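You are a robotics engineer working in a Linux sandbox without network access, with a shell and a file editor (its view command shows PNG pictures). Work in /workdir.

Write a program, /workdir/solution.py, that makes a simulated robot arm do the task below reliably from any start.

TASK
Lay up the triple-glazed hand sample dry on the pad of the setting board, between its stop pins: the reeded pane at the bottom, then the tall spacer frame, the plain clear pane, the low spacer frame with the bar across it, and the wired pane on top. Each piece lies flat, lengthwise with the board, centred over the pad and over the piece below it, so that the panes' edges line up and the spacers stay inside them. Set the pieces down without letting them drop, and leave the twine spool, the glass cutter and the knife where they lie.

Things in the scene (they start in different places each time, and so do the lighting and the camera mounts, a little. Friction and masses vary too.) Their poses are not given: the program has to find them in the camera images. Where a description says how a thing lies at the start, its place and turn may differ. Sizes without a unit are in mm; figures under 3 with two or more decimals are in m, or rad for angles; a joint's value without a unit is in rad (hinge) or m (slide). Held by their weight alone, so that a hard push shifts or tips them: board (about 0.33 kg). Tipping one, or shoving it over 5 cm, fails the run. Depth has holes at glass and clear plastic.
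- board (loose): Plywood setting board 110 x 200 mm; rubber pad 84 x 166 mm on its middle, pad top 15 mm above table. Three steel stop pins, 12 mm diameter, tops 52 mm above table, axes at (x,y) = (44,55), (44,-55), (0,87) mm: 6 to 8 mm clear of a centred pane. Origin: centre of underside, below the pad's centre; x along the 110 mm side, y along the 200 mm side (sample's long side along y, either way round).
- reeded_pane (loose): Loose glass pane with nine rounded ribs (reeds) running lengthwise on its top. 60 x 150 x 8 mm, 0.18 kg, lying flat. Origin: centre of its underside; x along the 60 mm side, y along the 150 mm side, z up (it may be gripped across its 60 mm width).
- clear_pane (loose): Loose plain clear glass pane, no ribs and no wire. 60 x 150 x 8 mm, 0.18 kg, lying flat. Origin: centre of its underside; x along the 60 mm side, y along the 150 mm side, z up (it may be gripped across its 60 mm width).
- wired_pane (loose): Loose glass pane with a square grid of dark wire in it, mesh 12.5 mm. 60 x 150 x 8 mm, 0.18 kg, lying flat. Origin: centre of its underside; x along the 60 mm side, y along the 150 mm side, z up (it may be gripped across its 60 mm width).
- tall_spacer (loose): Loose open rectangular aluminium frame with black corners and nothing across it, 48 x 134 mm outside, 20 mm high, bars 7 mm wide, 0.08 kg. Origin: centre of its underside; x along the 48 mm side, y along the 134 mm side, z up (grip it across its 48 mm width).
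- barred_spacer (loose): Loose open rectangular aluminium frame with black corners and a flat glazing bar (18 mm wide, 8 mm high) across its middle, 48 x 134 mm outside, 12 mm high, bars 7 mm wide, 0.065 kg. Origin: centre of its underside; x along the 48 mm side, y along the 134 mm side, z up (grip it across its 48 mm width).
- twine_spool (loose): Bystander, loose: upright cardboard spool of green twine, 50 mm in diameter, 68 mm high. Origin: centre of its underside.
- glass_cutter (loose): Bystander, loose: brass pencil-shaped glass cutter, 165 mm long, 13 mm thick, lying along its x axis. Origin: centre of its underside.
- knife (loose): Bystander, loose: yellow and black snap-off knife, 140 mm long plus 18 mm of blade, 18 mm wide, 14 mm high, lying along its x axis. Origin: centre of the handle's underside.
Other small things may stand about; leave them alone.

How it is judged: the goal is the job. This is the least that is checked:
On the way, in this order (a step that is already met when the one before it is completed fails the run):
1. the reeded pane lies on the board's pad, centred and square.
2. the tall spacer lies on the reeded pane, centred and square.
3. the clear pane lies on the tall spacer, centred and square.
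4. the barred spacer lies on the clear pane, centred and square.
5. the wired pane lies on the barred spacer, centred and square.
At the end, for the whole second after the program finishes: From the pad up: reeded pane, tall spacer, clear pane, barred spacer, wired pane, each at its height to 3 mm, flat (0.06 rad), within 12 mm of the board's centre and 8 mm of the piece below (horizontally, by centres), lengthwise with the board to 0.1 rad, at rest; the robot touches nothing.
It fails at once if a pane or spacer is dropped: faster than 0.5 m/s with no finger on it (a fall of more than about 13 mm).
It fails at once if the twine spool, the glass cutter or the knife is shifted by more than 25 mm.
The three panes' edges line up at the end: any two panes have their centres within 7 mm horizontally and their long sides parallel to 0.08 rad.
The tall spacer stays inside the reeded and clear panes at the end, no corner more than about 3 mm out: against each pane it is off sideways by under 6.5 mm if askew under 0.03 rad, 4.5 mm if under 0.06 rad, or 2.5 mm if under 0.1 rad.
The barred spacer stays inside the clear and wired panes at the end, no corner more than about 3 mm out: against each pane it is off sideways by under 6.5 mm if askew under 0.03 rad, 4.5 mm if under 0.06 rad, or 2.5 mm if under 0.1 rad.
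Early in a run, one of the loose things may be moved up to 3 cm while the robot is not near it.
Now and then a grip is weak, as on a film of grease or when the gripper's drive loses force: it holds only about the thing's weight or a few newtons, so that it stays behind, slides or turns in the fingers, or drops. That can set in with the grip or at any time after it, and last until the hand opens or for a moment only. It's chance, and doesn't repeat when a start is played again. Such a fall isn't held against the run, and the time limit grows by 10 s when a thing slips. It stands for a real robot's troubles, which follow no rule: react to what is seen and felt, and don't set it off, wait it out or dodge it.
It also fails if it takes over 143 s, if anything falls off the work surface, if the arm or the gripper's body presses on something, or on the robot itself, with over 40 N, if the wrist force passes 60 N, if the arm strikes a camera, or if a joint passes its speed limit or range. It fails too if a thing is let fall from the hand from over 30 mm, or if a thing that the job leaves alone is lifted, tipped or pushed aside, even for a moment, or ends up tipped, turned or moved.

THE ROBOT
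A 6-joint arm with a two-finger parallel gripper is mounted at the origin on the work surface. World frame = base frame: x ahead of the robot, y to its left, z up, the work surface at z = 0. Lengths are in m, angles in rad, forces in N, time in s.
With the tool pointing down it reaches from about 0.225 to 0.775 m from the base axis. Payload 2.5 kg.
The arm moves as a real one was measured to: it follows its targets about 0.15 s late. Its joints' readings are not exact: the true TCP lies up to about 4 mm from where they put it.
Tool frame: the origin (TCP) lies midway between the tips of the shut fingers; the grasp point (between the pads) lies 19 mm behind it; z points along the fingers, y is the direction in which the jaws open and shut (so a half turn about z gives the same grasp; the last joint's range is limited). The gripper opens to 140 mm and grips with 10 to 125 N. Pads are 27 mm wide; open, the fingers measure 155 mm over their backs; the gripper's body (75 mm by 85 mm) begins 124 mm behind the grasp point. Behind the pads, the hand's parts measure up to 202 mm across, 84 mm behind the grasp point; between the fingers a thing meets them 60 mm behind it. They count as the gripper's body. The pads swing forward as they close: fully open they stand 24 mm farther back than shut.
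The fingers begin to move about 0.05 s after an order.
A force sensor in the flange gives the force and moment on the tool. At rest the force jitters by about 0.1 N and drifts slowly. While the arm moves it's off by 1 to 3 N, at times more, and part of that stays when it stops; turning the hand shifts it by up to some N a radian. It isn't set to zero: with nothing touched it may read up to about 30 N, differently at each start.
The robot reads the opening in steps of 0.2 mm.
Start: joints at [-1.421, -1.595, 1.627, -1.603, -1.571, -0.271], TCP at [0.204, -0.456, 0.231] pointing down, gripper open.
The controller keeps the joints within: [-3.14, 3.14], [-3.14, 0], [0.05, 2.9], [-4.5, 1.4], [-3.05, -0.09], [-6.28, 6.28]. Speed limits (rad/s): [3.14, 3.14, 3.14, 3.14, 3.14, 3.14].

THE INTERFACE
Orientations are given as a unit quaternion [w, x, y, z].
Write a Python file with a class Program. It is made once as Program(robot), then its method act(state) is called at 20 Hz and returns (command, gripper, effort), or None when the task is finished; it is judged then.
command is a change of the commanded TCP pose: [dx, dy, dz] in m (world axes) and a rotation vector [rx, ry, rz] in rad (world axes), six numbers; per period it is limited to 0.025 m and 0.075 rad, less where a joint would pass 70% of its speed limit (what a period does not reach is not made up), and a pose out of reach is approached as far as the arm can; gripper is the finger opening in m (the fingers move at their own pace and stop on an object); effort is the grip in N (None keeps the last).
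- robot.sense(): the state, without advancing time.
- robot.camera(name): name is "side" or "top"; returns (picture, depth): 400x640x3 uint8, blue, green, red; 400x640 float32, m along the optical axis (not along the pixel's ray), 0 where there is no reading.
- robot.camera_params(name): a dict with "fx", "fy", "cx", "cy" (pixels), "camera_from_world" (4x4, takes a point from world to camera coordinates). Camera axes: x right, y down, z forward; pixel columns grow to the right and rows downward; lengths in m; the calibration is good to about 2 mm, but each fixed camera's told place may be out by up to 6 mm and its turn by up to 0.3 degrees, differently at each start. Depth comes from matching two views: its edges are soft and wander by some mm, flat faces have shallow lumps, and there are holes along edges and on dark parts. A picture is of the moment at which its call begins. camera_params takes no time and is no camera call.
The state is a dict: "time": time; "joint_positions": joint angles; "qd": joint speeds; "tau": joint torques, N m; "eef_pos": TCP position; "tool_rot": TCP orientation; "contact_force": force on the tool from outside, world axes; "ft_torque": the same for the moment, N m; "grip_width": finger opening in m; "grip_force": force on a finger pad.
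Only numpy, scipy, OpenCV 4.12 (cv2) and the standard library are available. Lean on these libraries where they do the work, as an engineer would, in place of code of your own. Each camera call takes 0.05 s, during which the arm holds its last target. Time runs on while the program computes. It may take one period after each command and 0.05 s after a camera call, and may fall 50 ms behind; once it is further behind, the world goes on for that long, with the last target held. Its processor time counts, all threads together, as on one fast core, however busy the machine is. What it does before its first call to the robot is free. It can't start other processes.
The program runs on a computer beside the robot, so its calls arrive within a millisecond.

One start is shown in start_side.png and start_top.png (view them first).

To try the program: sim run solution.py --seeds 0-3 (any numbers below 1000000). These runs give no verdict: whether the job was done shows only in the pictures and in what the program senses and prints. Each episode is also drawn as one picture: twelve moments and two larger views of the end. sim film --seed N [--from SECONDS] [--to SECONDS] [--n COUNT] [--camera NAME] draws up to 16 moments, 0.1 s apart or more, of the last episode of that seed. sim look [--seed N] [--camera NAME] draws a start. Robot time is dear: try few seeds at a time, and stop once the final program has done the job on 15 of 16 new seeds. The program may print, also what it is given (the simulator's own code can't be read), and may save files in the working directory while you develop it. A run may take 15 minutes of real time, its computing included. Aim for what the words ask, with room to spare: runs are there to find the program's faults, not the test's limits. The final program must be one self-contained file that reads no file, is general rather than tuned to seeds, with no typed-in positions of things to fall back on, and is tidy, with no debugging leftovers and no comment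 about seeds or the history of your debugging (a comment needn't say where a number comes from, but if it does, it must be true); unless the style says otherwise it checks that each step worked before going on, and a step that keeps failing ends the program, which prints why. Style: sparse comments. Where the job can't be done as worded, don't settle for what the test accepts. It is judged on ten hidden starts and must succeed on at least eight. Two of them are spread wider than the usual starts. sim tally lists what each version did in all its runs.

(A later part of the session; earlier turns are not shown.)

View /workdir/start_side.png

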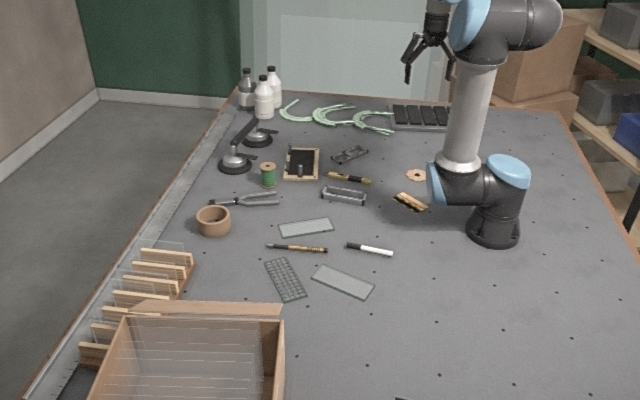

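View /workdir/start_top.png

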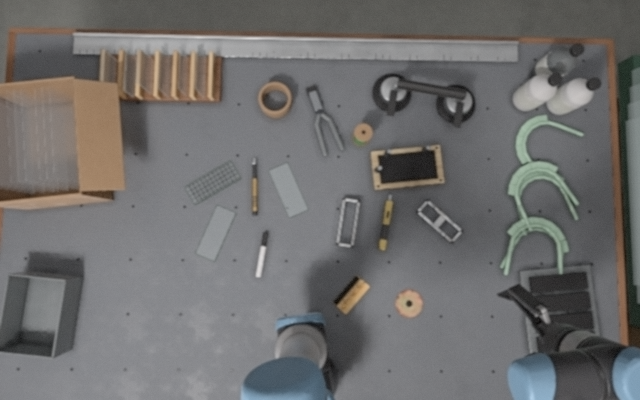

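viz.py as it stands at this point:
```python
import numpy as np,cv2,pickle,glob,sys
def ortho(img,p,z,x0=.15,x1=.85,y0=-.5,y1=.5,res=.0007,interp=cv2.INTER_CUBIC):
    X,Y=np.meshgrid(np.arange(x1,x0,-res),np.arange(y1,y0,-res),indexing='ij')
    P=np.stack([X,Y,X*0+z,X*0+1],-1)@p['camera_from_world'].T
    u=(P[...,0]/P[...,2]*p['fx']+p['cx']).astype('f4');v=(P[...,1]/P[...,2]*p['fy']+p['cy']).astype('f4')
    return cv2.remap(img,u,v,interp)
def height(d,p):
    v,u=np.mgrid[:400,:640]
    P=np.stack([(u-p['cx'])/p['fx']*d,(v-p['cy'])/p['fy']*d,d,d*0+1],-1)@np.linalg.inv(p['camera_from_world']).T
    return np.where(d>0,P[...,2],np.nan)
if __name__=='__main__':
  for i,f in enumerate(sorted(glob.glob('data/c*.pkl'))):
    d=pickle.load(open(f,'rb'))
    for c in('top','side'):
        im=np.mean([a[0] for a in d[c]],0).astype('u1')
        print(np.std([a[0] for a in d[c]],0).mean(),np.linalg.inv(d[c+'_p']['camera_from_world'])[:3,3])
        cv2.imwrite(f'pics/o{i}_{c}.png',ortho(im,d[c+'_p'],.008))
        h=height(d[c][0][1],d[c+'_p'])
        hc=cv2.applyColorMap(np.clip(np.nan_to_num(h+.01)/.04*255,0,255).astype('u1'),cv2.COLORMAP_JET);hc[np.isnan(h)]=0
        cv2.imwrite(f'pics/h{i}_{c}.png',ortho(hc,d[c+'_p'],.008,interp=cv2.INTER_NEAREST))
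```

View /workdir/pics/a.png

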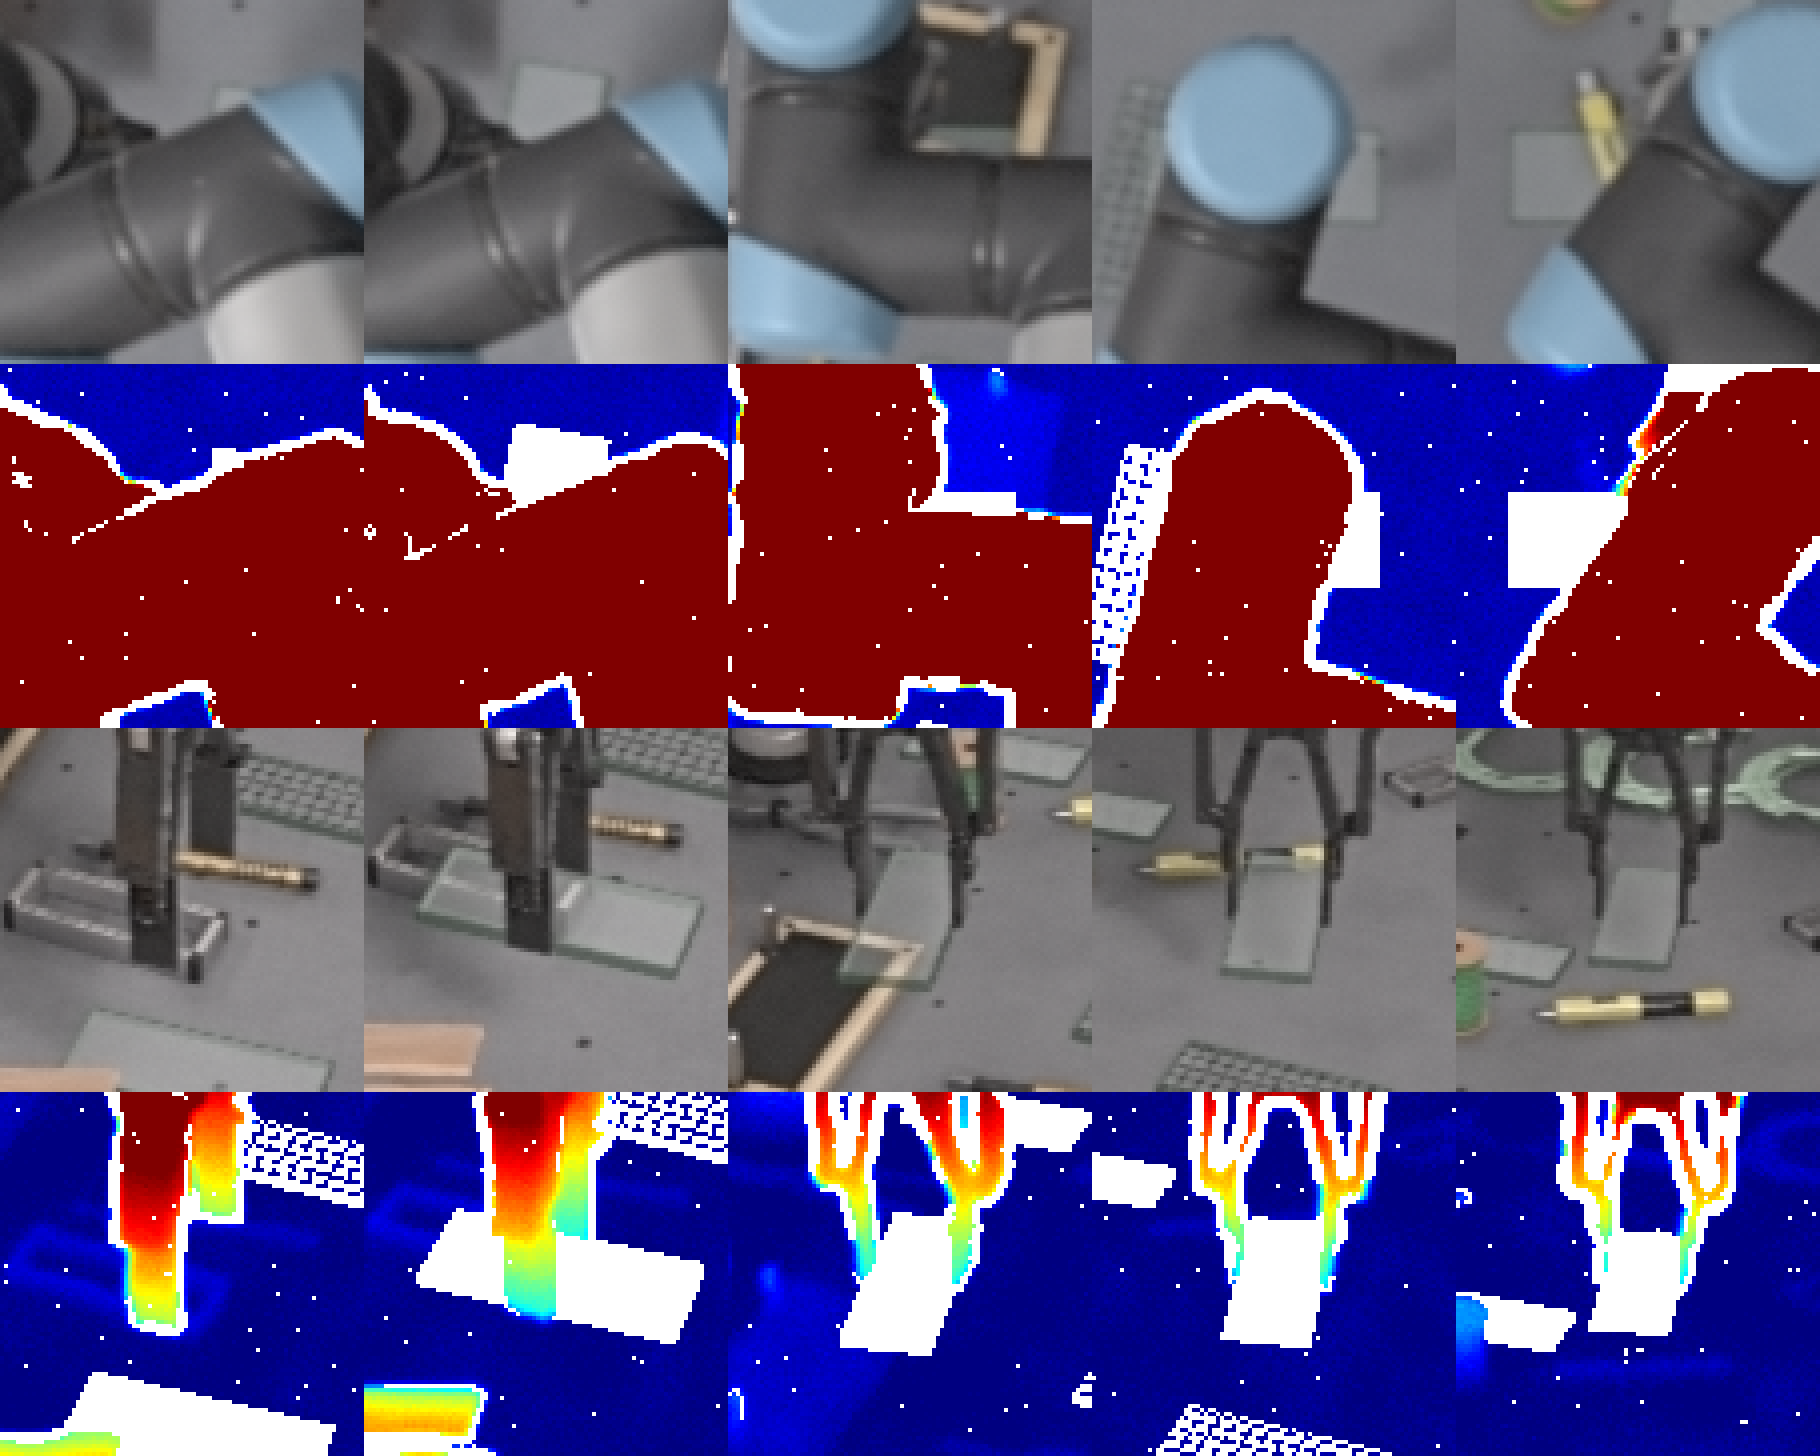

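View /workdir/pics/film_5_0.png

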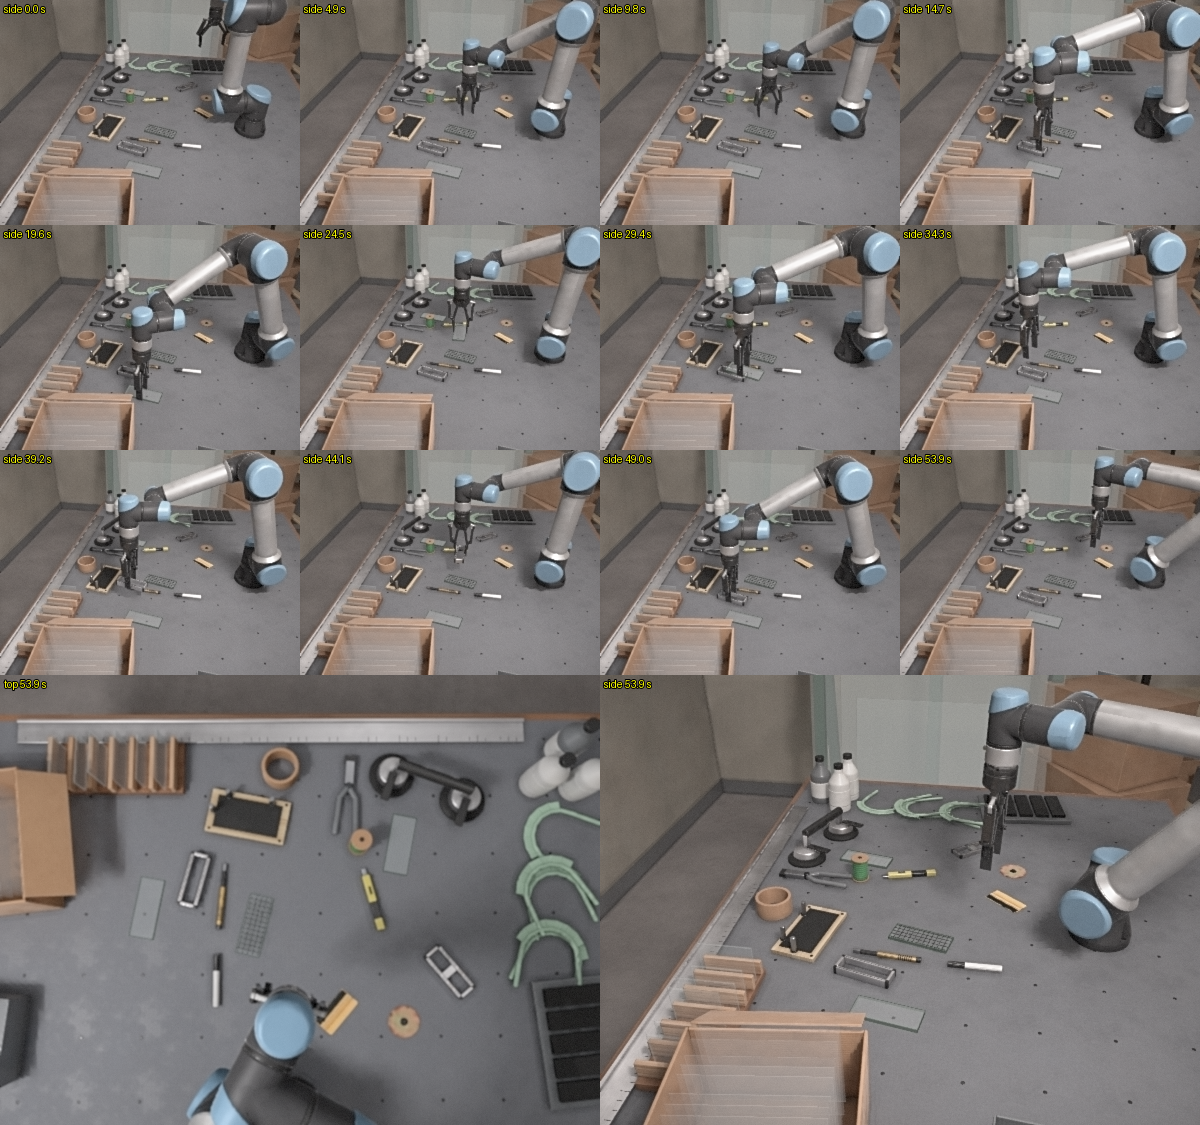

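```bash
cd /workdir; cat > solution.py <<'E'
"""Lays up the triple-glazed sample on the setting board.

Each piece is found with the top camera, picked, shown to the camera in the hand, set down by
feel and measured where it lies. Poses are (x, y, direction of the long side) in the camera's
idea of the world; HandEye learns how that differs from the robot's.
"""
from dataclasses import dataclass

import cv2
import numpy as np
from scipy.optimize import least_squares, linprog
from scipy.spatial.transform import Rotation

DT = 0.05
PARK = np.array([0.30, 0.0, 0.10])
SECOND_PARK = np.array([0.20, -0.36, 0.20])
REACH = (0.23, 0.775)
WRIST_OFFSET = 0.133
GRIP_FORCE = 40.0
LIGHT_GRIP_FORCE = 12.0
FINGER_THICKNESS = 0.009
TIP_CLEARANCE = 0.0013
PAD_TOP = 0.015
PIN_TOP = 0.052
PINS = np.array([[0.055, -0.044], [-0.055, -0.044], [0.087, 0.0]])
RIB_PITCH = 0.00645
TOLERANCE = np.array([0.0035, 0.0025, 0.025])  # along, across, turn
MAX_TRIES = 5


class Failure(Exception):
    """The job cannot go on."""


class Retry(Exception):
    """This attempt went wrong: look again and start it over."""


# ---------------------------------------------------------------- geometry

def turn(angle):
    c, s = np.cos(angle), np.sin(angle)
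    return np.array([[c, -s], [s, c]])


def half_turn_wrap(angle):
    return (angle + np.pi / 2) % np.pi - np.pi / 2


def to_local(xy, pose):
    return (xy - pose[:2]) @ turn(pose[2])


def to_world(xy, pose):
    return xy @ turn(pose[2]).T + pose[:2]


def offset(pose, reference):
    return np.r_[to_local(pose[:2], reference), half_turn_wrap(pose[2] - reference[2])]


def box_distance(xy, length, width):
    return np.maximum(abs(xy[..., 0]) - length / 2, abs(xy[..., 1]) - width / 2)


def pad_setback(opening):
    """How far the fingertips stand behind the TCP; they swing on links 0.1 m long."""
    return 0.1 * (0.9988 - np.sqrt(1 - (opening / 0.2 - 0.049) ** 2))


@dataclass(eq=False)
class Piece:
    name: str
    length: float
    width: float
    height: float
    hole_share: float = 0.0  # share of its pixels that have no depth
    window: tuple = None
    cross_bar: float = 0.0
    pose: np.ndarray = None
    home: np.ndarray = None
    z: float = 0.0

    @property
    def glass(self):
        return self.hole_share > 0

    def outline(self, xy):
        return box_distance(xy, self.length, self.width)

    def distance(self, xy):
        d = self.outline(xy)
        if self.window:
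            d = np.maximum(d, -box_distance(xy, *self.window))
        if self.cross_bar:
            d = np.minimum(d, box_distance(xy, self.cross_bar, self.width))
        return d


def make_pieces():
    pane, frame, window = (0.150, 0.060, 0.008), (0.134, 0.048), (0.120, 0.034)
    return [Piece('reeded pane', *pane, hole_share=1.0),
            Piece('tall spacer', *frame, 0.020, window=window),
            Piece('clear pane', *pane, hole_share=1.0),
            Piece('barred spacer', *frame, 0.012, window=window, cross_bar=0.018),
            Piece('wired pane', *pane, hole_share=0.75)]


# ---------------------------------------------------------------- vision

class Camera:
    CELL = 0.0025
    MAP_X = np.arange(0.10, 0.88, CELL)
    MAP_Y = np.arange(-0.66, 0.66, CELL)

    def __init__(self, robot, name):
        self.robot, self.name = robot, name
        self.lens = robot.camera_params(name)
        world_from_camera = np.linalg.inv(self.lens['camera_from_world'])
        self.mount(world_from_camera[:3, :3], world_from_camera[:3, 3])

    def mount(self, rotation, origin):
        self.rotation, self.origin = rotation, origin
        v, u = np.mgrid[:400, :640]
        k = self.lens
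        rays = np.dstack([(u - k['cx']) / k['fx'], (v - k['cy']) / k['fy'], np.ones(u.shape)])
        self.rays = (rays @ rotation.T).astype(np.float32)
        self.slopes = self.rays[..., :2] / self.rays[..., 2:]

    def level(self, view):
        """Corrects the camera's tilt and height so that the table comes out at z = 0."""
        xy, z = view.xy[::3, ::3], view.height[::3, ::3]
        near = (view.holes[::3, ::3] == 0) & (box_distance(xy - [0.42, 0], 0.84, 1.3) < 0)
        a, z = np.c_[xy[near] - self.origin[:2], np.ones(near.sum())], z[near]
        plane = np.zeros(3)
        for band in (0.025, 0.01, 0.005, 0.003, 0.003):
            keep = abs(a @ plane - z) < band
            plane = np.linalg.lstsq(a[keep], z[keep], rcond=None)[0]
        tilt = Rotation.from_rotvec([-plane[1], plane[0], 0]).as_matrix()
        self.mount(tilt @ self.rotation, self.origin - [0, 0, plane[2]])

    def shoot(self, count):
        return [self.robot.camera(self.name) for _ in range(count)]

    def on_plane(self, z, pixels=...):
        return self.origin[:2] + self.slopes[pixels] * (z - self.origin[2])

    def along_ray(self, pose, z_from, z_to):
        scale = (self.origin[2] - z_to) / (self.origin[2] - z_from)
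        return np.r_[self.origin[:2] + (pose[:2] - self.origin[:2]) * scale, pose[2]]

    def project(self, xy, z):
        p = (np.concatenate([xy, np.full_like(xy[..., :1], z)], -1) - self.origin) @ self.rotation
        k = self.lens
        return (p[..., :2] / p[..., 2:] * [k['fx'], k['fy']] + [k['cx'], k['cy']]).astype(np.float32)

    def sample(self, image, xy, z):
        return cv2.remap(image, np.atleast_3d(self.project(xy, z)), None, cv2.INTER_LINEAR)

    def pixels_near(self, piece, pose, z, margin):
        corners = np.array([[1, 1], [1, -1], [-1, -1], [-1, 1]]) * (
            np.array([piece.length, piece.width]) / 2 + margin)
        mask = np.zeros(self.slopes.shape[:2], np.uint8)
        cv2.fillConvexPoly(mask, np.rint(self.project(to_world(corners, pose), z)).astype(np.int32), 1)
        return mask > 0

    def coverage(self, piece, z_range, pixels, softness):
        """Returns a function from a pose to the piece's soft silhouette at the given pixels."""
        cuts = np.linspace(*z_range, 1 + int(np.ceil((z_range[1] - z_range[0]) / 0.008 - 1e-6)))
        xy = np.array([self.on_plane(z, pixels) for z in cuts])
        return lambda pose: 0.5 - 0.5 * np.tanh(piece.distance(to_local(xy, pose)).min(0) / softness)

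    def expected_holes(self, pieces):
        holes = np.zeros(self.slopes.shape[:2], np.float32)
        for p in sorted(pieces, key=lambda p: p.z):
            pixels = self.pixels_near(p, p.pose, p.z, 0.015)
            cover = self.coverage(p, (p.z, p.z + p.height), pixels, 0.0008)(p.pose)
            holes[pixels] += (p.hole_share - holes[pixels]) * cover
        return holes


def best_pose(residual, start, reach):
    """Grid search within reach of the start, then least squares. Returns the pose and its cost."""
    unit = np.array([0.001, 0.001, 0.015])
    steps = np.arange(-reach, reach + 1e-9, 0.003)
    start = min((start + [x, y, 0] for x in steps for y in steps), key=lambda p: (residual(p) ** 2).sum())
    step = least_squares(lambda s: np.r_[residual(start + s * unit), 0.1 * s], np.zeros(3),
                         xtol=1e-3, ftol=1e-4, max_nfev=25).x
    pose = start + step * unit
    return pose, (residual(pose) ** 2).sum()


class View:
    """A few frames of the still scene, averaged."""

    def __init__(self, camera, frames):
        self.camera = camera
        colour = np.mean([f[0] for f in frames], 0, dtype=np.float32)
        depths = np.array([f[1] for f in frames])
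        readings = (depths > 0).sum(0)
        depth = (depths.sum(0) / np.maximum(readings, 1)).astype(np.float32)
        points = camera.origin.astype(np.float32) + camera.rays * depth[..., None]
        self.grey = cv2.cvtColor(colour, cv2.COLOR_BGR2GRAY)
        self.yellow = colour[..., 2] - colour[..., 0]
        self.holes = (readings == 0).astype(np.float32)
        self.height = np.where(readings > 0, points[..., 2], 0).astype(np.float32)
        self.xy = np.where(readings[..., None] > 0, points[..., :2], camera.on_plane(0.008))

    def hidden(self, z):
        """Pixels on or beside something that stands well above z."""
        return cv2.dilate((self.height > z + 0.022).astype(np.uint8), np.ones((7, 7))) > 0

    def search(self, evidence, piece, z, around=None, radius=0.05):
        """Rough pose at which the evidence best fills the piece's shape and not its surroundings."""
        cam = self.camera
        xs, ys = cam.MAP_X, cam.MAP_Y
        if around is not None:
            xs, ys = xs[abs(xs - around[0]) < radius + 0.13], ys[abs(ys - around[1]) < radius + 0.13]
        xy = np.dstack(np.meshgrid(xs, ys, indexing='ij'))
        plan = cam.sample(evidence, xy, z)
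        distance = np.linalg.norm(xy, axis=2)
        allowed = (distance > REACH[0]) & (distance < REACH[1])
        if around is not None:
            allowed &= np.linalg.norm(xy - around[:2], axis=2) < radius
        n = int((np.hypot(piece.length, piece.width) / 2 + 0.01) / cam.CELL)
        grid = np.moveaxis(np.mgrid[-n:n + 1, -n:n + 1], 0, -1) * cam.CELL
        best = (-np.inf, None)
        for angle in np.radians(np.arange(-90, 90, 5)):
            d = piece.distance(grid @ turn(angle))
            inside, beside = d < 0, (d > 0.003) & (d < 0.011)
            kernel = (inside / inside.sum() - beside / beside.sum()).astype(np.float32)
            score = np.where(allowed, cv2.filter2D(plan, -1, kernel), -np.inf)
            cell = np.unravel_index(score.argmax(), score.shape)
            if score[cell] > best[0]:
                best = (score[cell], np.r_[xy[cell], angle])
        return best[1], best[0]

    def fit_holes(self, piece, pose, z, backdrop, reach=0.0):
        """Fits the piece's silhouette in the depth holes. Returns the pose and the share explained."""
        pixels = self.camera.pixels_near(piece, pose, z, reach + 0.012) & ~self.hidden(z + piece.height)
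        cover = self.camera.coverage(piece, (z, z + piece.height), pixels, 0.0012)
        unexplained, change = (self.holes - backdrop)[pixels], piece.hole_share - backdrop[pixels]
        pose, cost = best_pose(lambda p: unexplained - change * cover(p), pose, reach)
        return pose, 1 - cost / max((unexplained ** 2).sum(), 30)

    def fit_bright(self, image, piece, pose, z, reach=0.0):
        """Fits the piece's top face as the bright part of an image. Returns the pose and the correlation."""
        top = z + piece.height
        pixels = self.camera.pixels_near(piece, pose, top, reach + 0.008) & ~self.hidden(top)
        if pixels.sum() < 100:
            return pose, 0.0
        cover = self.camera.coverage(piece, (top, top), pixels, 0.003)

        def standard(a):
            return 30 * (a - a.mean()) / (np.linalg.norm(a - a.mean()) + 1e-6)
        seen = standard(image[pixels].astype(float))
        pose, cost = best_pose(lambda p: seen - standard(cover(p)), pose, reach)
        return pose, 1 - cost / (2 * 30 ** 2)

    def glass_evidence(self, backdrop):
        solid = cv2.morphologyEx(self.holes, cv2.MORPH_CLOSE, np.ones((3, 3)))
        return np.where(backdrop > 0.5, solid - 0.6, solid).astype(np.float32) * ~self.hidden(0.1)

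    def frame_evidence(self):
        ridges = cv2.morphologyEx(cv2.GaussianBlur(self.height, (0, 0), 0.7), cv2.MORPH_TOPHAT, np.ones((11, 11)))
        return np.minimum(ridges / 0.009, 1) * ~self.hidden(0.1)

    def rib_strength(self, pane, pose):
        """Amplitude, in grey levels, of stripes at the reeds' pitch."""
        pixels = self.camera.pixels_near(pane, pose, pane.height, -0.008)
        detail = self.grey - cv2.GaussianBlur(self.grey, (0, 0), 1.5)
        spots = abs(self.grey - cv2.medianBlur(self.grey, 5)) > 3.5
        pixels &= cv2.dilate(spots.astype(np.uint8), np.ones((3, 3))) == 0
        along, across = to_local(self.camera.on_plane(pane.height, pixels), pose).T
        detail = detail[pixels] - detail[pixels].mean()
        waves = [np.exp(2j * np.pi * (across + skew * along) / RIB_PITCH) for skew in (-0.008, 0, 0.008)]
        return max(2 * np.hypot(abs(np.mean(detail * w)), abs(np.mean(detail * w * w))) for w in waves)


class HandEye:
    """Kalman filter for the camera's reading minus the robot's (affine over the table),
    and for how far along the held piece its middle is from the TCP."""

    def __init__(self):
        self.state = np.zeros(7)
        self.cov = np.diag(np.array([0.005, 0.005, 0.003, 0.003, 0.003, 0.003, 0.02]) ** 2)
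        spin = np.array([0, 0, 0, -1, 1, 0, 0]) * 0.004
        self.cov += np.outer(spin, spin)

    @staticmethod
    def rows(xy, yaw):
        x, y = xy[0] - 0.5, xy[1]
        return np.array([[1, 0, x, y, 0, 0, np.cos(yaw)], [0, 1, 0, 0, x, y, np.sin(yaw)]])

    def tcp_for(self, pose, holding):
        n = 7 if holding else 6
        return pose[:2] - self.rows(pose, pose[2])[:, :n] @ self.state[:n]

    def predict(self, tcp):
        return np.r_[tcp[:2] + self.rows(tcp, tcp[2]) @ self.state, tcp[2]]

    def forget_grip(self):
        self.state[6] = self.cov[6] = self.cov[:, 6] = 0
        self.cov[6, 6] = 0.02 ** 2

    def observe(self, tcp, pose, noise, along_only=False):
        """Takes in a sighting of the held piece, unless it is implausible."""
        axes = turn(tcp[2]).T[:1 if along_only else 2]
        h, surprise = axes @ self.rows(tcp, tcp[2]), axes @ (pose - self.predict(tcp))[:2]
        weight = np.linalg.inv(h @ self.cov @ h.T + noise ** 2 * np.eye(len(axes)))
        if surprise @ weight @ surprise > 14:
            return False
        gain = self.cov @ h.T @ weight
        self.state += gain @ surprise
        self.cov -= gain @ h @ self.cov
        return True


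# ---------------------------------------------------------------- motion

class Arm:
    """Motions with the tool pointing down. They are generators that yield one step per period."""

    def __init__(self, state):
        self.state = state
        self.target = self.measured()
        self.opening, self.effort = 0.14, GRIP_FORCE
        self.held_width = None

    def measured(self):
        x_axis = Rotation.from_quat(self.state['tool_rot'], scalar_first=True).apply([1, 0, 0])
        return np.r_[self.state['eef_pos'], np.arctan2(x_axis[1], x_axis[0])]

    def plan_pose(self):
        return self.measured()[[0, 1, 3]]

    def check_grip(self):
        if self.held_width and self.state['grip_width'] < self.held_width - 0.003:
            raise Retry('it slipped out of the fingers')

    def wait(self, seconds):
        for _ in range(round(seconds / DT)):
            yield np.zeros(4)

    def move(self, xy=None, z=None, yaw=None, speed=0.4, settle=True):
        goal = self.target.copy()
        if xy is not None:
            goal[:2] = xy
        if z is not None:
            goal[2] = z
        if yaw is not None:
            goal[3] = yaw
        for _ in range(3):
            yield from self.glide(goal, speed)
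            if not settle:
                return
            for _ in range(14):
                yield np.zeros(4)
                if np.all(abs(self.measured() - goal) < [0.0004, 0.0004, 0.0006, 0.003]):
                    return
            self.target = self.measured()
        raise Retry('the arm did not reach its goal')

    def glide(self, goal, speed):
        delta = goal - self.target
        path = self.target + np.linspace(0, 1, 21)[:, None] * delta
        base = np.arctan2(path[:, 1], path[:, 0]) - np.arcsin(WRIST_OFFSET / np.hypot(path[:, 0], path[:, 1]))
        joint_turn = 20 * max(abs(np.diff(base)).max(), abs(np.diff(base - path[:, 3])).max())
        length = np.linalg.norm(delta[:3])
        cruise = max(length / speed, abs(delta[3]) / 1.4, joint_turn / 1.8, min(0.3, np.sqrt(length / 1.2)))
        n = int(cruise / DT) + 1
        profile = np.convolve(np.ones(n), np.hanning(min(n, 7) + 2)[1:-1])
        for share in profile / profile.sum():
            yield delta * share

    def lower(self, z, speed, limit=4.0):
        """Goes down until the tool is at z or meets something. Returns whether it met something."""
        free = self.state['contact_force'][2]
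        for _ in range(int((self.target[2] - z) / speed / DT) + 12):
            self.check_grip()
            now = self.state['eef_pos'][2]
            if self.state['contact_force'][2] - free > limit:
                yield np.array([0, 0, now - self.target[2], 0])
                yield from self.wait(0.2)
                return True
            if now < z + 0.001 and self.target[2] <= z + 1e-9:
                break
            yield np.array([0, 0, -np.clip(self.target[2] - z, 0, speed * DT), 0])
        return False

    def set_fingers(self, opening):
        while abs(opening - self.opening) > 1e-9:
            self.opening += np.clip(opening - self.opening, -0.005, 0.005)
            yield np.zeros(4)
        yield from self.wait(0.2)

    def release(self):
        self.held_width = None
        self.opening = self.state['grip_width']
        yield from self.set_fingers(self.opening + 0.016)
        self.effort = GRIP_FORCE


# ---------------------------------------------------------------- the job

class Program:
    def __init__(self, robot):
        self.camera = Camera(robot, 'top')
        self.hand_eye = HandEye()
        self.pieces = make_pieces()
        self.board = Piece('board', 0.200, 0.110, 0.013, window=(0.166, 0.084))
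        self.stack = []
        self.arm = self.view = self.ground = self.tall_things = None
        self.table_bias = 0.0
        self.board_bias = None
        self.steps = self.job()

    def act(self, state):
        self.arm = self.arm or Arm(state)
        self.arm.state = state
        try:
            step = next(self.steps)
        except StopIteration:
            return None
        except Failure as reason:
            self.say(f'giving up: {reason}')
            return None
        self.arm.target = self.arm.target + step
        return [*step[:3], 0.0, 0.0, step[3]], float(self.arm.opening), self.arm.effort

    def say(self, text):
        print(f"{self.arm.state['time']:6.1f} s  {text}")

    def job(self):
        self.survey()
        yield from self.park()
        self.look()
        tries = dict.fromkeys(self.pieces, 0)
        while len(self.stack) < len(self.pieces):
            piece = self.pieces[len(self.stack)]
            tries[piece] += 1
            if tries[piece] > MAX_TRIES:
                raise Failure(f'the {piece.name} is not in place after {MAX_TRIES} tries')
            released_at = None
            try:
                released_at = yield from self.lay(piece)
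            except Retry as reason:
                self.say(f'{piece.name}: {reason}')
                yield from self.back_off()
            yield from self.park()
            self.look()
            self.check_layer(piece, released_at)
        self.say('the sample is laid up')

    def lay(self, piece):
        """One attempt at a piece. Returns the TCP pose at which it was let go on the stack."""
        flat = yield from self.locate(piece)
        yield from self.pick(piece, flat)
        if not flat:
            yield from self.set_aside(piece, 'it lay askew')
        yield from self.park()
        self.arm.check_grip()
        self.look()
        if not self.inspect_held(piece):
            yield from self.set_aside(piece, 'it has moved in the fingers')
        if not self.support_in_place(piece):
            yield from self.set_aside(piece, 'the piece below has been knocked out of line')
        return (yield from self.place(piece))

    # -- seeing

    def look(self):
        self.view = View(self.camera, self.camera.shoot(3))
        self.find_board()

    def survey(self):
        """Finds and names everything while the arm is still out of the picture."""
        self.camera.level(View(self.camera, self.camera.shoot(3)))
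        for _ in range(3):
            self.view = View(self.camera, self.camera.shoot(16))
            if self.name_panes() and self.name_spacers():
                break
        else:
            raise Failure('could not find and tell apart the three panes and two spacers')
        self.find_board()
        height = cv2.medianBlur(self.view.height, 5)
        tall = (height > 0.05) & ~self.view.hidden(0.18) & (np.linalg.norm(self.view.xy, axis=2) > REACH[0])
        self.tall_things = self.view.xy[tall], height[tall]
        for piece in self.pieces:
            piece.home = piece.pose

    def name_panes(self):
        view, (reeded, clear, wired) = self.view, self.pieces[::2]
        evidence, poses = view.glass_evidence(np.zeros_like(view.holes)), []
        for _ in range(3):
            pose, score = view.search(evidence, clear, clear.height)
            if score < 0.5:
                return False
            poses.append(view.fit_holes(clear, pose, 0, np.zeros_like(view.holes))[0])
            evidence[self.camera.pixels_near(clear, poses[-1], clear.height, 0.004)] = 0
        poses.sort(key=lambda p: view.holes[self.camera.pixels_near(clear, p, clear.height, -0.005)].mean())
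        wired.pose = poses.pop(0)
        ribs = [view.rib_strength(clear, p) for p in poses]
        reeded.pose, clear.pose = poses[np.argmax(ribs)], poses[np.argmin(ribs)]
        self.say(f'rib contrast: reeded pane {max(ribs):.2f}, clear pane {min(ribs):.2f}')
        return max(ribs) > 1.5 * min(ribs)

    def name_spacers(self):
        view, (tall, barred) = self.view, self.pieces[1::2]
        evidence, poses = view.frame_evidence(), []
        for _ in range(2):
            pose, score = view.search(evidence, tall, barred.height)
            if score < 0.3:
                return False
            poses.append(pose)
            evidence[self.camera.pixels_near(tall, pose, barred.height, 0.004)] = 0
        middle = Piece('middle', 0.012, 0.022, 0.0)
        poses.sort(key=lambda p: view.height[self.camera.pixels_near(middle, p, 0.008, 0)].mean())
        tall.pose, barred.pose = poses
        return True

    def find_board(self):
        view, board = self.view, self.board
        pose, match = None, 0.0
        if board.pose is not None:
            pose, match = view.fit_bright(view.yellow, board, board.pose, 0)
        if pose is None or match < 0.6 or np.linalg.norm((pose - board.pose)[:2]) > 0.003:
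            wood = np.clip((view.yellow - np.median(view.yellow)) / 35, 0, 1)
            rough = view.search(wood, board, board.height, board.pose, 0.06)[0]
            pose, match = view.fit_bright(view.yellow, board, rough, 0)
        if match < 0.4:
            if board.pose is None:
                raise Failure('could not find the board')
            return
        if board.pose is None:
            pose = max((pose, pose + [0, 0, np.pi]), key=lambda p: self.camera.sample(
                view.height, to_world(PINS, p)[None], PIN_TOP).sum())
        else:
            shift = offset(pose, board.pose)
            if self.stack and np.all(abs(shift) < [0.002, 0.002, 0.02]):
                return
            pose[2] = board.pose[2] + shift[2]
            for p in self.stack:
                p.pose = np.r_[to_world(to_local(p.pose[:2], board.pose), pose), p.pose[2] + shift[2]]
        board.pose = pose

    def backdrop(self, piece):
        return self.camera.expected_holes([p for p in self.pieces if p is not piece])

    def stack_top(self):
        return PAD_TOP + sum(p.height for p in self.stack)

    def goal(self):
        """Where the next piece belongs: the pad's middle, then squarely over the bottom pane."""
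        pose = self.stack[0].pose if self.stack else self.board.pose
        return np.r_[pose[:2], half_turn_wrap(pose[2])]

    def find_on_stack(self, piece, reach=0.012):
        pose, match = self.view.fit_holes(piece, self.goal(), self.stack_top(), self.backdrop(piece), reach)
        on_top = match > 0.4 and np.all(abs(offset(pose, self.goal())) < [0.02, 0.012, 0.2])
        return pose if on_top else None

    def check_layer(self, piece, released_at):
        """Adds the piece to the stack if it is seen to lie where it belongs."""
        if piece is not self.pieces[len(self.stack)]:
            return
        pose = self.find_on_stack(piece)
        if pose is None:
            return
        piece.pose, piece.z = pose, self.stack_top()
        if released_at is not None:
            self.hand_eye.observe(released_at, pose, 0.0006)
        error = offset(pose, self.goal())
        good = np.all(abs(error) < TOLERANCE)
        if self.stack:
            good &= np.all(abs(offset(pose, self.stack[-1].pose)) < 1.2 * TOLERANCE)
        self.say(f"{piece.name} {'in place' if good else 'out of line'}: {error[0] * 1e3:+.1f} mm along, "
                 f'{error[1] * 1e3:+.1f} mm across, {error[2]:+.3f} rad')
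        if good:
            self.stack.append(piece)

    def support_in_place(self, held):
        """Measures the top of the stack again, and strikes it off the stack if it has shifted."""
        if not self.stack:
            return True
        below = self.stack.pop()
        backdrop = self.camera.expected_holes([p for p in self.pieces if p not in (held, below)])
        pose, match = self.view.fit_holes(below, below.pose, below.z, backdrop, 0.006)
        if match < 0.3 or np.any(abs(offset(pose, self.goal())) > 1.4 * TOLERANCE):
            return False
        self.stack.append(below)
        return True

    def inspect_held(self, piece):
        tcp = self.arm.plan_pose()
        z = self.arm.measured()[2] - self.table_bias - self.grip_height(piece)
        if piece.glass:
            pose, match = self.view.fit_holes(piece, self.hand_eye.predict(tcp), z, self.backdrop(piece), 0.012)
        else:
            pose, match = self.view.fit_bright(self.view.grey, piece, self.hand_eye.predict(tcp), z, 0.009)
        return match > 0.4 and self.hand_eye.observe(tcp, pose, 0.0008 if piece.glass else 0.0015)

    def find_loose(self, piece, around=None):
        view, z = self.view, piece.height
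        if piece.glass:
            backdrop = self.backdrop(piece)
            pose, score = view.search(view.glass_evidence(backdrop), piece, z, around)
            return view.fit_holes(piece, pose, 0, backdrop)[0] if score > (0.35 if around is None else 0.6) else None
        evidence = view.frame_evidence()
        for other in self.pieces[1::2]:
            if other is not piece and other not in self.stack:
                evidence[self.camera.pixels_near(other, other.pose, other.height, 0.003)] = 0
        pose, score = view.search(evidence, piece, z, around)
        return view.fit_bright(view.grey, piece, pose, 0, 0.003)[0] if score > 0.35 else None

    def locate(self, piece):
        """Brings the piece's pose and height up to date. Returns whether it lies flat."""
        for other in self.pieces[len(self.stack) + 1:]:
            pose = self.find_loose(other, other.pose)
            if pose is not None:
                other.pose, other.z = pose, 0.0
        pose = self.find_on_stack(piece)
        if pose is not None:
            piece.pose, piece.z = pose, self.stack_top()
            return True
        pose = self.find_loose(piece, piece.home)
        if pose is not None and (self.ground is None or self.ground[0] is not piece):
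            piece.pose, piece.home, piece.z = pose, pose, 0.0
            self.ground = piece, *self.surface(piece)
            return True
        if pose is None:
            pose = self.find_loose(piece)
        if pose is None or self.view.hidden(0.08)[self.camera.pixels_near(piece, pose, 0, 0)].mean() > 0.05:
            yield from self.arm.move(z=SECOND_PARK[2], settle=False)
            yield from self.arm.move(SECOND_PARK[:2])
            self.look()
            pose = self.find_loose(piece)
            yield from self.arm.move(PARK[:2], settle=False)
        if pose is None:
            raise Failure(f'cannot find the {piece.name}')
        piece.pose, piece.z = pose, 0.0
        if self.ground is None or self.ground[0] is not piece:
            self.ground = piece, *self.surface(piece)
        return self.settle_on_ground(piece)

    def surface(self, piece):
        """Points on everything in view but the arm and the given piece, glass included."""
        height = cv2.medianBlur(self.view.height, 3)
        xy = self.view.xy.copy()
        for p in self.pieces:
            if p.glass and p is not piece:
                top = p.z + p.height
                pixels = self.camera.pixels_near(p, p.pose, top, 0) & (height < top)
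                height[pixels], xy[pixels] = top, self.camera.on_plane(top, pixels)
        own = piece.outline(to_local(xy, piece.pose)) < 0.006
        raised = (height > 0.0055) & ~self.view.hidden(0.08) & ~(own & (height < piece.z + piece.height + 0.008))
        return xy[raised], height[raised]

    def settle_on_ground(self, piece):
        """Works out how a fallen piece rests on what was there before. Returns whether it is on the table."""
        _, xy, height = self.ground
        seen = piece.pose
        corners = np.array([[1, 1], [1, -1], [-1, -1], [-1, 1]]) * [piece.length / 2, piece.width / 2]
        for _ in range(2):
            local = to_local(xy, piece.pose)
            under = piece.distance(local) < -0.001
            if under.sum() < 5:
                return piece.z == 0
            points = np.vstack([local[under], corners])
            centre, _, roll = linprog([1, 0, 0], -np.c_[np.ones(len(points)), points],
                                      -np.r_[height[under] - 0.001, np.zeros(4)], bounds=(None, None)).x
            piece.pose = self.camera.along_ray(seen, 0, centre)
            piece.z = max(centre - abs(roll) * piece.width / 2, 0.001)
        return False

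    # -- handling

    @staticmethod
    def grip_height(piece):
        """TCP height over the underside of a gripped piece."""
        return TIP_CLEARANCE + (0 if piece.glass else 0.001) - pad_setback(piece.width - 0.002)

    def safe_height(self, xy):
        start, (points, height) = self.arm.target[:2], self.tall_things
        way = xy - start
        share = np.clip((points - start) @ way / (way @ way + 1e-9), 0, 1)
        near = np.linalg.norm(points - start - share[:, None] * way, axis=1) < 0.11
        return max(PARK[2], height[near].max(initial=0) + 0.025)

    def travel(self, xy, yaw, extra_height=0.0):
        z = self.safe_height(xy) + extra_height
        if self.arm.target[2] < z - 0.002:
            yield from self.arm.move(z=z, speed=0.25, settle=False)
            yield from self.arm.wait(0.05)
            self.arm.check_grip()
        yield from self.arm.move(xy, z, yaw)

    def park(self):
        if not self.arm.held_width and self.arm.target[2] > PARK[2]:
            self.arm.opening = min(self.arm.opening, 0.08)
        yield from self.travel(PARK[:2], 0.0)

    def back_off(self):
        self.arm.held_width = None
        yield from self.arm.move(z=max(self.arm.target[2], PARK[2]), speed=0.2, settle=False)

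    def finger_room(self, piece):
        """Picks a place along the piece where the fingers fit. Returns it and the gap to leave each side."""
        xy, height = self.surface(piece)
        local = to_local(xy, piece.pose)
        over_tips = height - piece.z
        # The knuckles stand out further than the fingertips.
        gap = abs(local[:, 1]) - piece.width / 2 - FINGER_THICKNESS - np.where(over_tips > 0.045, 0.025, 0)
        in_way = (over_tips > 0.004) & (abs(local[:, 1]) > piece.width / 2)
        options = []
        for along in (0, 0.008, -0.008, 0.016, -0.016, 0.024, -0.024):
            beside = in_way & (abs(local[:, 0] - along) < np.where(over_tips > 0.045, 0.026, 0.019))
            room = np.array([gap[beside & (side * local[:, 1] > 0)].min(initial=1) for side in (1, -1)])
            options.append((min(room.min(), 0.012) - 0.25 * abs(along), along, room))
        _, along, room = max(options, key=lambda option: option[0])
        return along, np.clip(room / 2, 0.003, 0.013)

    def pick(self, piece, flat):
        arm = self.arm
        along, gaps = self.finger_room(piece)
        pose = np.r_[to_world(np.array([along, (gaps[0] - gaps[1]) / 2]), piece.pose), half_turn_wrap(piece.pose[2])]
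        opening = piece.width + gaps.sum()
        on_table = flat and piece.z == 0
        bias = self.board_bias if flat and piece.z and self.board_bias is not None else self.table_bias
        tips_down = piece.z + bias - pad_setback(opening)
        grip_z = piece.z + bias + self.grip_height(piece)

        arm.opening = opening
        yield from self.travel(self.hand_eye.tcp_for(pose, holding=False), pose[2])
        yield from arm.move(z=tips_down + piece.height + 0.012, speed=0.2)
        met = yield from arm.lower(max(tips_down + 0.007, grip_z), 0.02)
        if on_table:
            if not met:
                met = yield from arm.lower(tips_down - 0.007, 0.009)
            bias = arm.measured()[2] + pad_setback(opening)
            if not met or abs(bias - self.table_bias) > 0.0055:
                raise Retry('the fingertips did not find the table beside it')
            self.table_bias = bias
            grip_z = bias + self.grip_height(piece)
        elif met:
            if arm.measured()[2] > tips_down + piece.height + 0.004:
                raise Retry('the fingers are blocked')
            grip_z = arm.measured()[2] + pad_setback(opening) + self.grip_height(piece)
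        yield from arm.move(z=grip_z, speed=0.05)

        yield from arm.set_fingers(piece.width - 0.012)
        width = arm.state['grip_width']
        if abs(width - piece.width + 0.001) > (0.004 if flat else 0.008) or arm.state['grip_force'] < GRIP_FORCE / 2:
            yield from arm.set_fingers(opening)
            raise Retry('the grip is not sound')
        arm.held_width = min(width, piece.width - 0.002)
        self.hand_eye.forget_grip()
        self.hand_eye.observe(arm.plan_pose(), piece.pose, 0.001, along_only=True)
        yield from arm.move(z=grip_z + 0.012, speed=0.05, settle=False)

    def place(self, piece):
        arm, goal, level = self.arm, self.goal(), self.stack_top()
        bias = self.table_bias if self.board_bias is None else self.board_bias
        rest = level + bias + self.grip_height(piece)
        pin_z = PIN_TOP + bias + self.grip_height(piece)
        slack = 0.006 if self.board_bias is None else 0.003

        yield from self.travel(self.hand_eye.tcp_for(goal, holding=True), goal[2])
        arm.check_grip()
        yield from arm.move(z=max(rest, pin_z) + 0.009, speed=0.12)
        met = False
        if rest < pin_z - 0.006:
            met = yield from arm.lower(pin_z - 0.004, 0.014)
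            if met:
                self.say(f'{piece.name}: touched a stop pin, moving away from the pins')
                yield from arm.move(z=pin_z + 0.005, speed=0.05)
                yield from arm.move(arm.target[:2] + turn(self.board.pose[2]) @ [-0.004, 0.004])
                met = yield from arm.lower(pin_z - 0.004, 0.014)
        if not met and arm.target[2] > rest + 0.009:
            met = yield from arm.lower(rest + 0.008, 0.03)
        if not met:
            met = yield from arm.lower(rest - slack - 0.001, 0.008)
        early = arm.measured()[2] - rest
        if not met or abs(early) > slack:
            yield from self.set_aside(piece, f'it did not seat at its height ({early * 1e3:+.0f} mm)')
        if self.board_bias is None:
            self.board_bias = bias + early
        released_at = arm.plan_pose()
        yield from arm.release()
        return released_at

    def set_aside(self, piece, reason):
        """Lays the held piece flat where it first lay, so that it can be gripped afresh."""
        arm, yaw = self.arm, half_turn_wrap(piece.home[2])
        self.say(f'{piece.name}: {reason}')
        yield from self.travel(self.hand_eye.tcp_for(np.r_[piece.home[:2], yaw], holding=True), yaw, 0.025)
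        arm.check_grip()
        table = self.table_bias + self.grip_height(piece)
        yield from arm.move(z=table + 0.06, speed=0.15)
        if not (yield from arm.lower(table + 0.02, 0.03)):
            yield from arm.lower(table - 0.008, 0.012)
        if arm.measured()[2] > table + 0.003:
            arm.effort = LIGHT_GRIP_FORCE  # lets a tilted piece swing level
            yield from arm.wait(0.2)
            yield from arm.lower(table - 0.004, 0.012, limit=7.0)
        yield from arm.release()
        piece.pose, piece.z = piece.home, 0.0
        raise Retry('set down for a new grip')
E
cat > devtail.py <<'E'


import pickle as _pk, os as _os, gzip as _gz, time as _tm
_P=Program
_fh,_fb,_se,_ob=View.fit_holes,View.fit_bright,View.search,HandEye.observe
_LOG=[]
_T=[None]
def _l(s): _LOG.append('%6.1f %s'%(_T[0].arm.state['time'],s))
def _f(p): return '(%.1f %.1f %.3f)'%(p[0]*1e3,p[1]*1e3,p[2])
def fh(s,piece,pose,z,*a):
    r=_fh(s,piece,pose,z,*a);_l('  holes %s z=%.3f %s->%s %.2f'%(piece.name,z,_f(pose),_f(r[0]),r[1]));return r
def fb(s,im,piece,pose,z,*a):
    r=_fb(s,im,piece,pose,z,*a);_l('  bright %s z=%.3f %s->%s %.2f'%(piece.name,z,_f(pose),_f(r[0]),r[1]));return r
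def se(s,e,piece,*a):
    r=_se(s,e,piece,*a);_l('  search %s %s %.2f'%(piece.name,r[0] is not None and _f(r[0]),r[1]));return r
def ob(s,tcp,pose,*a,**k):
    e=offset(pose,s.predict(tcp));r=_ob(s,tcp,pose,*a,**k);_l('OBS %s %s state %s'%(_f(e),r,np.round(s.state*1e3,1)));return r
View.fit_holes,View.fit_bright,View.search,HandEye.observe=fh,fb,se,ob
class Program(_P):
    def __init__(s,robot):
        super().__init__(robot);_T[0]=s;s.shots=[];s.trace=[];sh=s.camera.shoot
        s.key='%06d'%int(abs(s.camera.lens['camera_from_world'][0][3])*1e6)
        def shoot(n):
            f=sh(n);_l('SHOT %d'%len(s.shots));s.shots.append((s.arm.state,f));return f
        s.camera.shoot=shoot
    def say(s,t): super().say(t);_l('== '+t)
    def finger_room(s,p):
        r=super().finger_room(p);_l('ROOM %s bias %s %s'%(r,s.table_bias,s.board_bias));return r
    def act(s,st):
        try: r=super().act(st)
        except Exception:
            import traceback;traceback.print_exc();r=None
        s.trace.append(np.r_[st['time'],s.arm.measured(),s.arm.target,st['contact_force'],st['grip_width'],st['grip_force'],s.arm.opening])
        if r is None or (st['time']>141 and not hasattr(s,'saved')):
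            s.saved=1;print('key',s.key,'bias',s.table_bias,s.board_bias)
            open('data/%s.log'%s.key,'w').write('\n'.join(_LOG)+'\n');np.save('data/%s.npy'%s.key,s.trace)
            if r is None:
              for i,(t,f) in enumerate(s.shots): _pk.dump((s.camera.lens,t,f),open('data/%s_%02d.pkl'%(s.key,i),'wb'))
        return r
E
cat > off.py <<'E'
import glob,pickle,time,numpy as np
exec(open('solution.py').read()+open('devtail.py').read())
class Rb:
    def __init__(s,d):s.d=d;s.i=0
    def camera_params(s,n):return s.d[n+'_p']
    def camera(s,n):s.i+=1;return s.d[n][s.i%6]
for f in sorted(glob.glob('data/c*.pkl')):
    d=pickle.load(open(f,'rb'));p=Program(Rb(d));p.arm=Arm(d['state']);t=time.process_time();p.survey();print('cpu',time.process_time()-t)
    t=time.process_time();p.look();list(p.locate(p.pieces[0]));p.finger_room(p.pieces[0]);print('cpu',time.process_time()-t)
    for q in p.pieces[1:]:p.finger_room(q)
    print('\n'.join(_LOG));_LOG.clear();print(p.board.pose,p.tall_things[1].max())
E
python3 off.py
```

```text
   0.0 s  rib contrast: reeded pane 0.32, clear pane 0.16
cpu 3.670432114
cpu 1.1503579129999997
   0.0 SHOT 0
   0.0 SHOT 1
   0.0   search clear pane (450.0 107.5 0.524) 0.97
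   0.0   holes clear pane z=0.000 (450.0 107.5 0.524)->(450.9 109.0 0.525) 0.99
   0.0   search clear pane (365.0 435.0 1.309) 0.97
   0.0   holes clear pane z=0.000 (365.0 435.0 1.309)->(364.4 435.5 1.271) 0.99
   0.0   search clear pane (672.5 -60.0 0.960) 0.95
   0.0   holes clear pane z=0.000 (672.5 -60.0 0.960)->(674.2 -60.7 0.918) 0.70
   0.0 == rib contrast: reeded pane 0.32, clear pane 0.16
   0.0   search tall spacer (502.5 340.0 0.000) 0.75
   0.0   search tall spacer (337.5 -320.0 0.175) 0.68
   0.0   search board (557.5 -240.0 -1.396) 0.58
   0.0   bright board z=0.000 (557.5 -240.0 -1.396)->(556.8 -240.5 -1.436) 0.93
   0.0 SHOT 2
   0.0   bright board z=0.000 (556.8 -240.5 1.705)->(556.8 -240.5 1.705) 0.93
   0.0   search tall spacer (500.0 337.5 0.000) 0.73
   0.0   bright tall spacer z=0.000 (500.0 337.5 0.000)->(498.0 340.1 0.017) 0.62
   0.0   search clear pane (450.0 107.5 0.524) 0.97
   0.0   holes clear pane z=0.000 (450.0 107.5 0.524)->(450.9 109.0 0.525) 0.99
   0.0   search barred spacer (337.5 -320.0 0.175) 0.71
   0.0   bright barred spacer z=0.000 (337.5 -320.0 0.175)->(337.3 -320.4 0.161) 0.80
   0.0   search wired pane (672.5 -60.0 0.960) 0.95
   0.0   holes wired pane z=0.000 (672.5 -60.0 0.960)->(674.2 -60.8 0.918) 0.76
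   0.0   holes reeded pane z=0.015 (556.8 -240.5 -1.437)->(573.3 -221.9 -1.463) -32.59
   0.0   search reeded pane (365.0 435.0 1.309) 0.97
   0.0   holes reeded pane z=0.000 (365.0 435.0 1.309)->(364.4 435.5 1.271) 0.99
   0.0 ROOM (0, array([0.013, 0.013])) bias 0.0 None
   0.0 ROOM (0, array([0.013, 0.013])) bias 0.0 None
   0.0 ROOM (0, array([0.013, 0.013])) bias 0.0 None
   0.0 ROOM (0, array([0.013, 0.013])) bias 0.0 None
   0.0 ROOM (0, array([0.013, 0.013])) bias 0.0 None
[ 0.55675525 -0.24052258  1.70506313] 0.1769917
   0.0 s  rib contrast: reeded pane 0.29, clear pane 0.21
   0.0 s  rib contrast: reeded pane 0.28, clear pane 0.21
   0.0 s  rib contrast: reeded pane 0.28, clear pane 0.20
Traceback (most recent call last):
  File "/workdir/off.py", line 8, in <module>
    d=pickle.load(open(f,'rb'));p=Program(Rb(d));p.arm=Arm(d['state']);t=time.process_time();p.survey();print('cpu',time.process_time()-t)
                                                                                             ~~~~~~~~^^
  File "<string>", line 484, in survey
Failure: could not find and tell apart the three panes and two spacers
```

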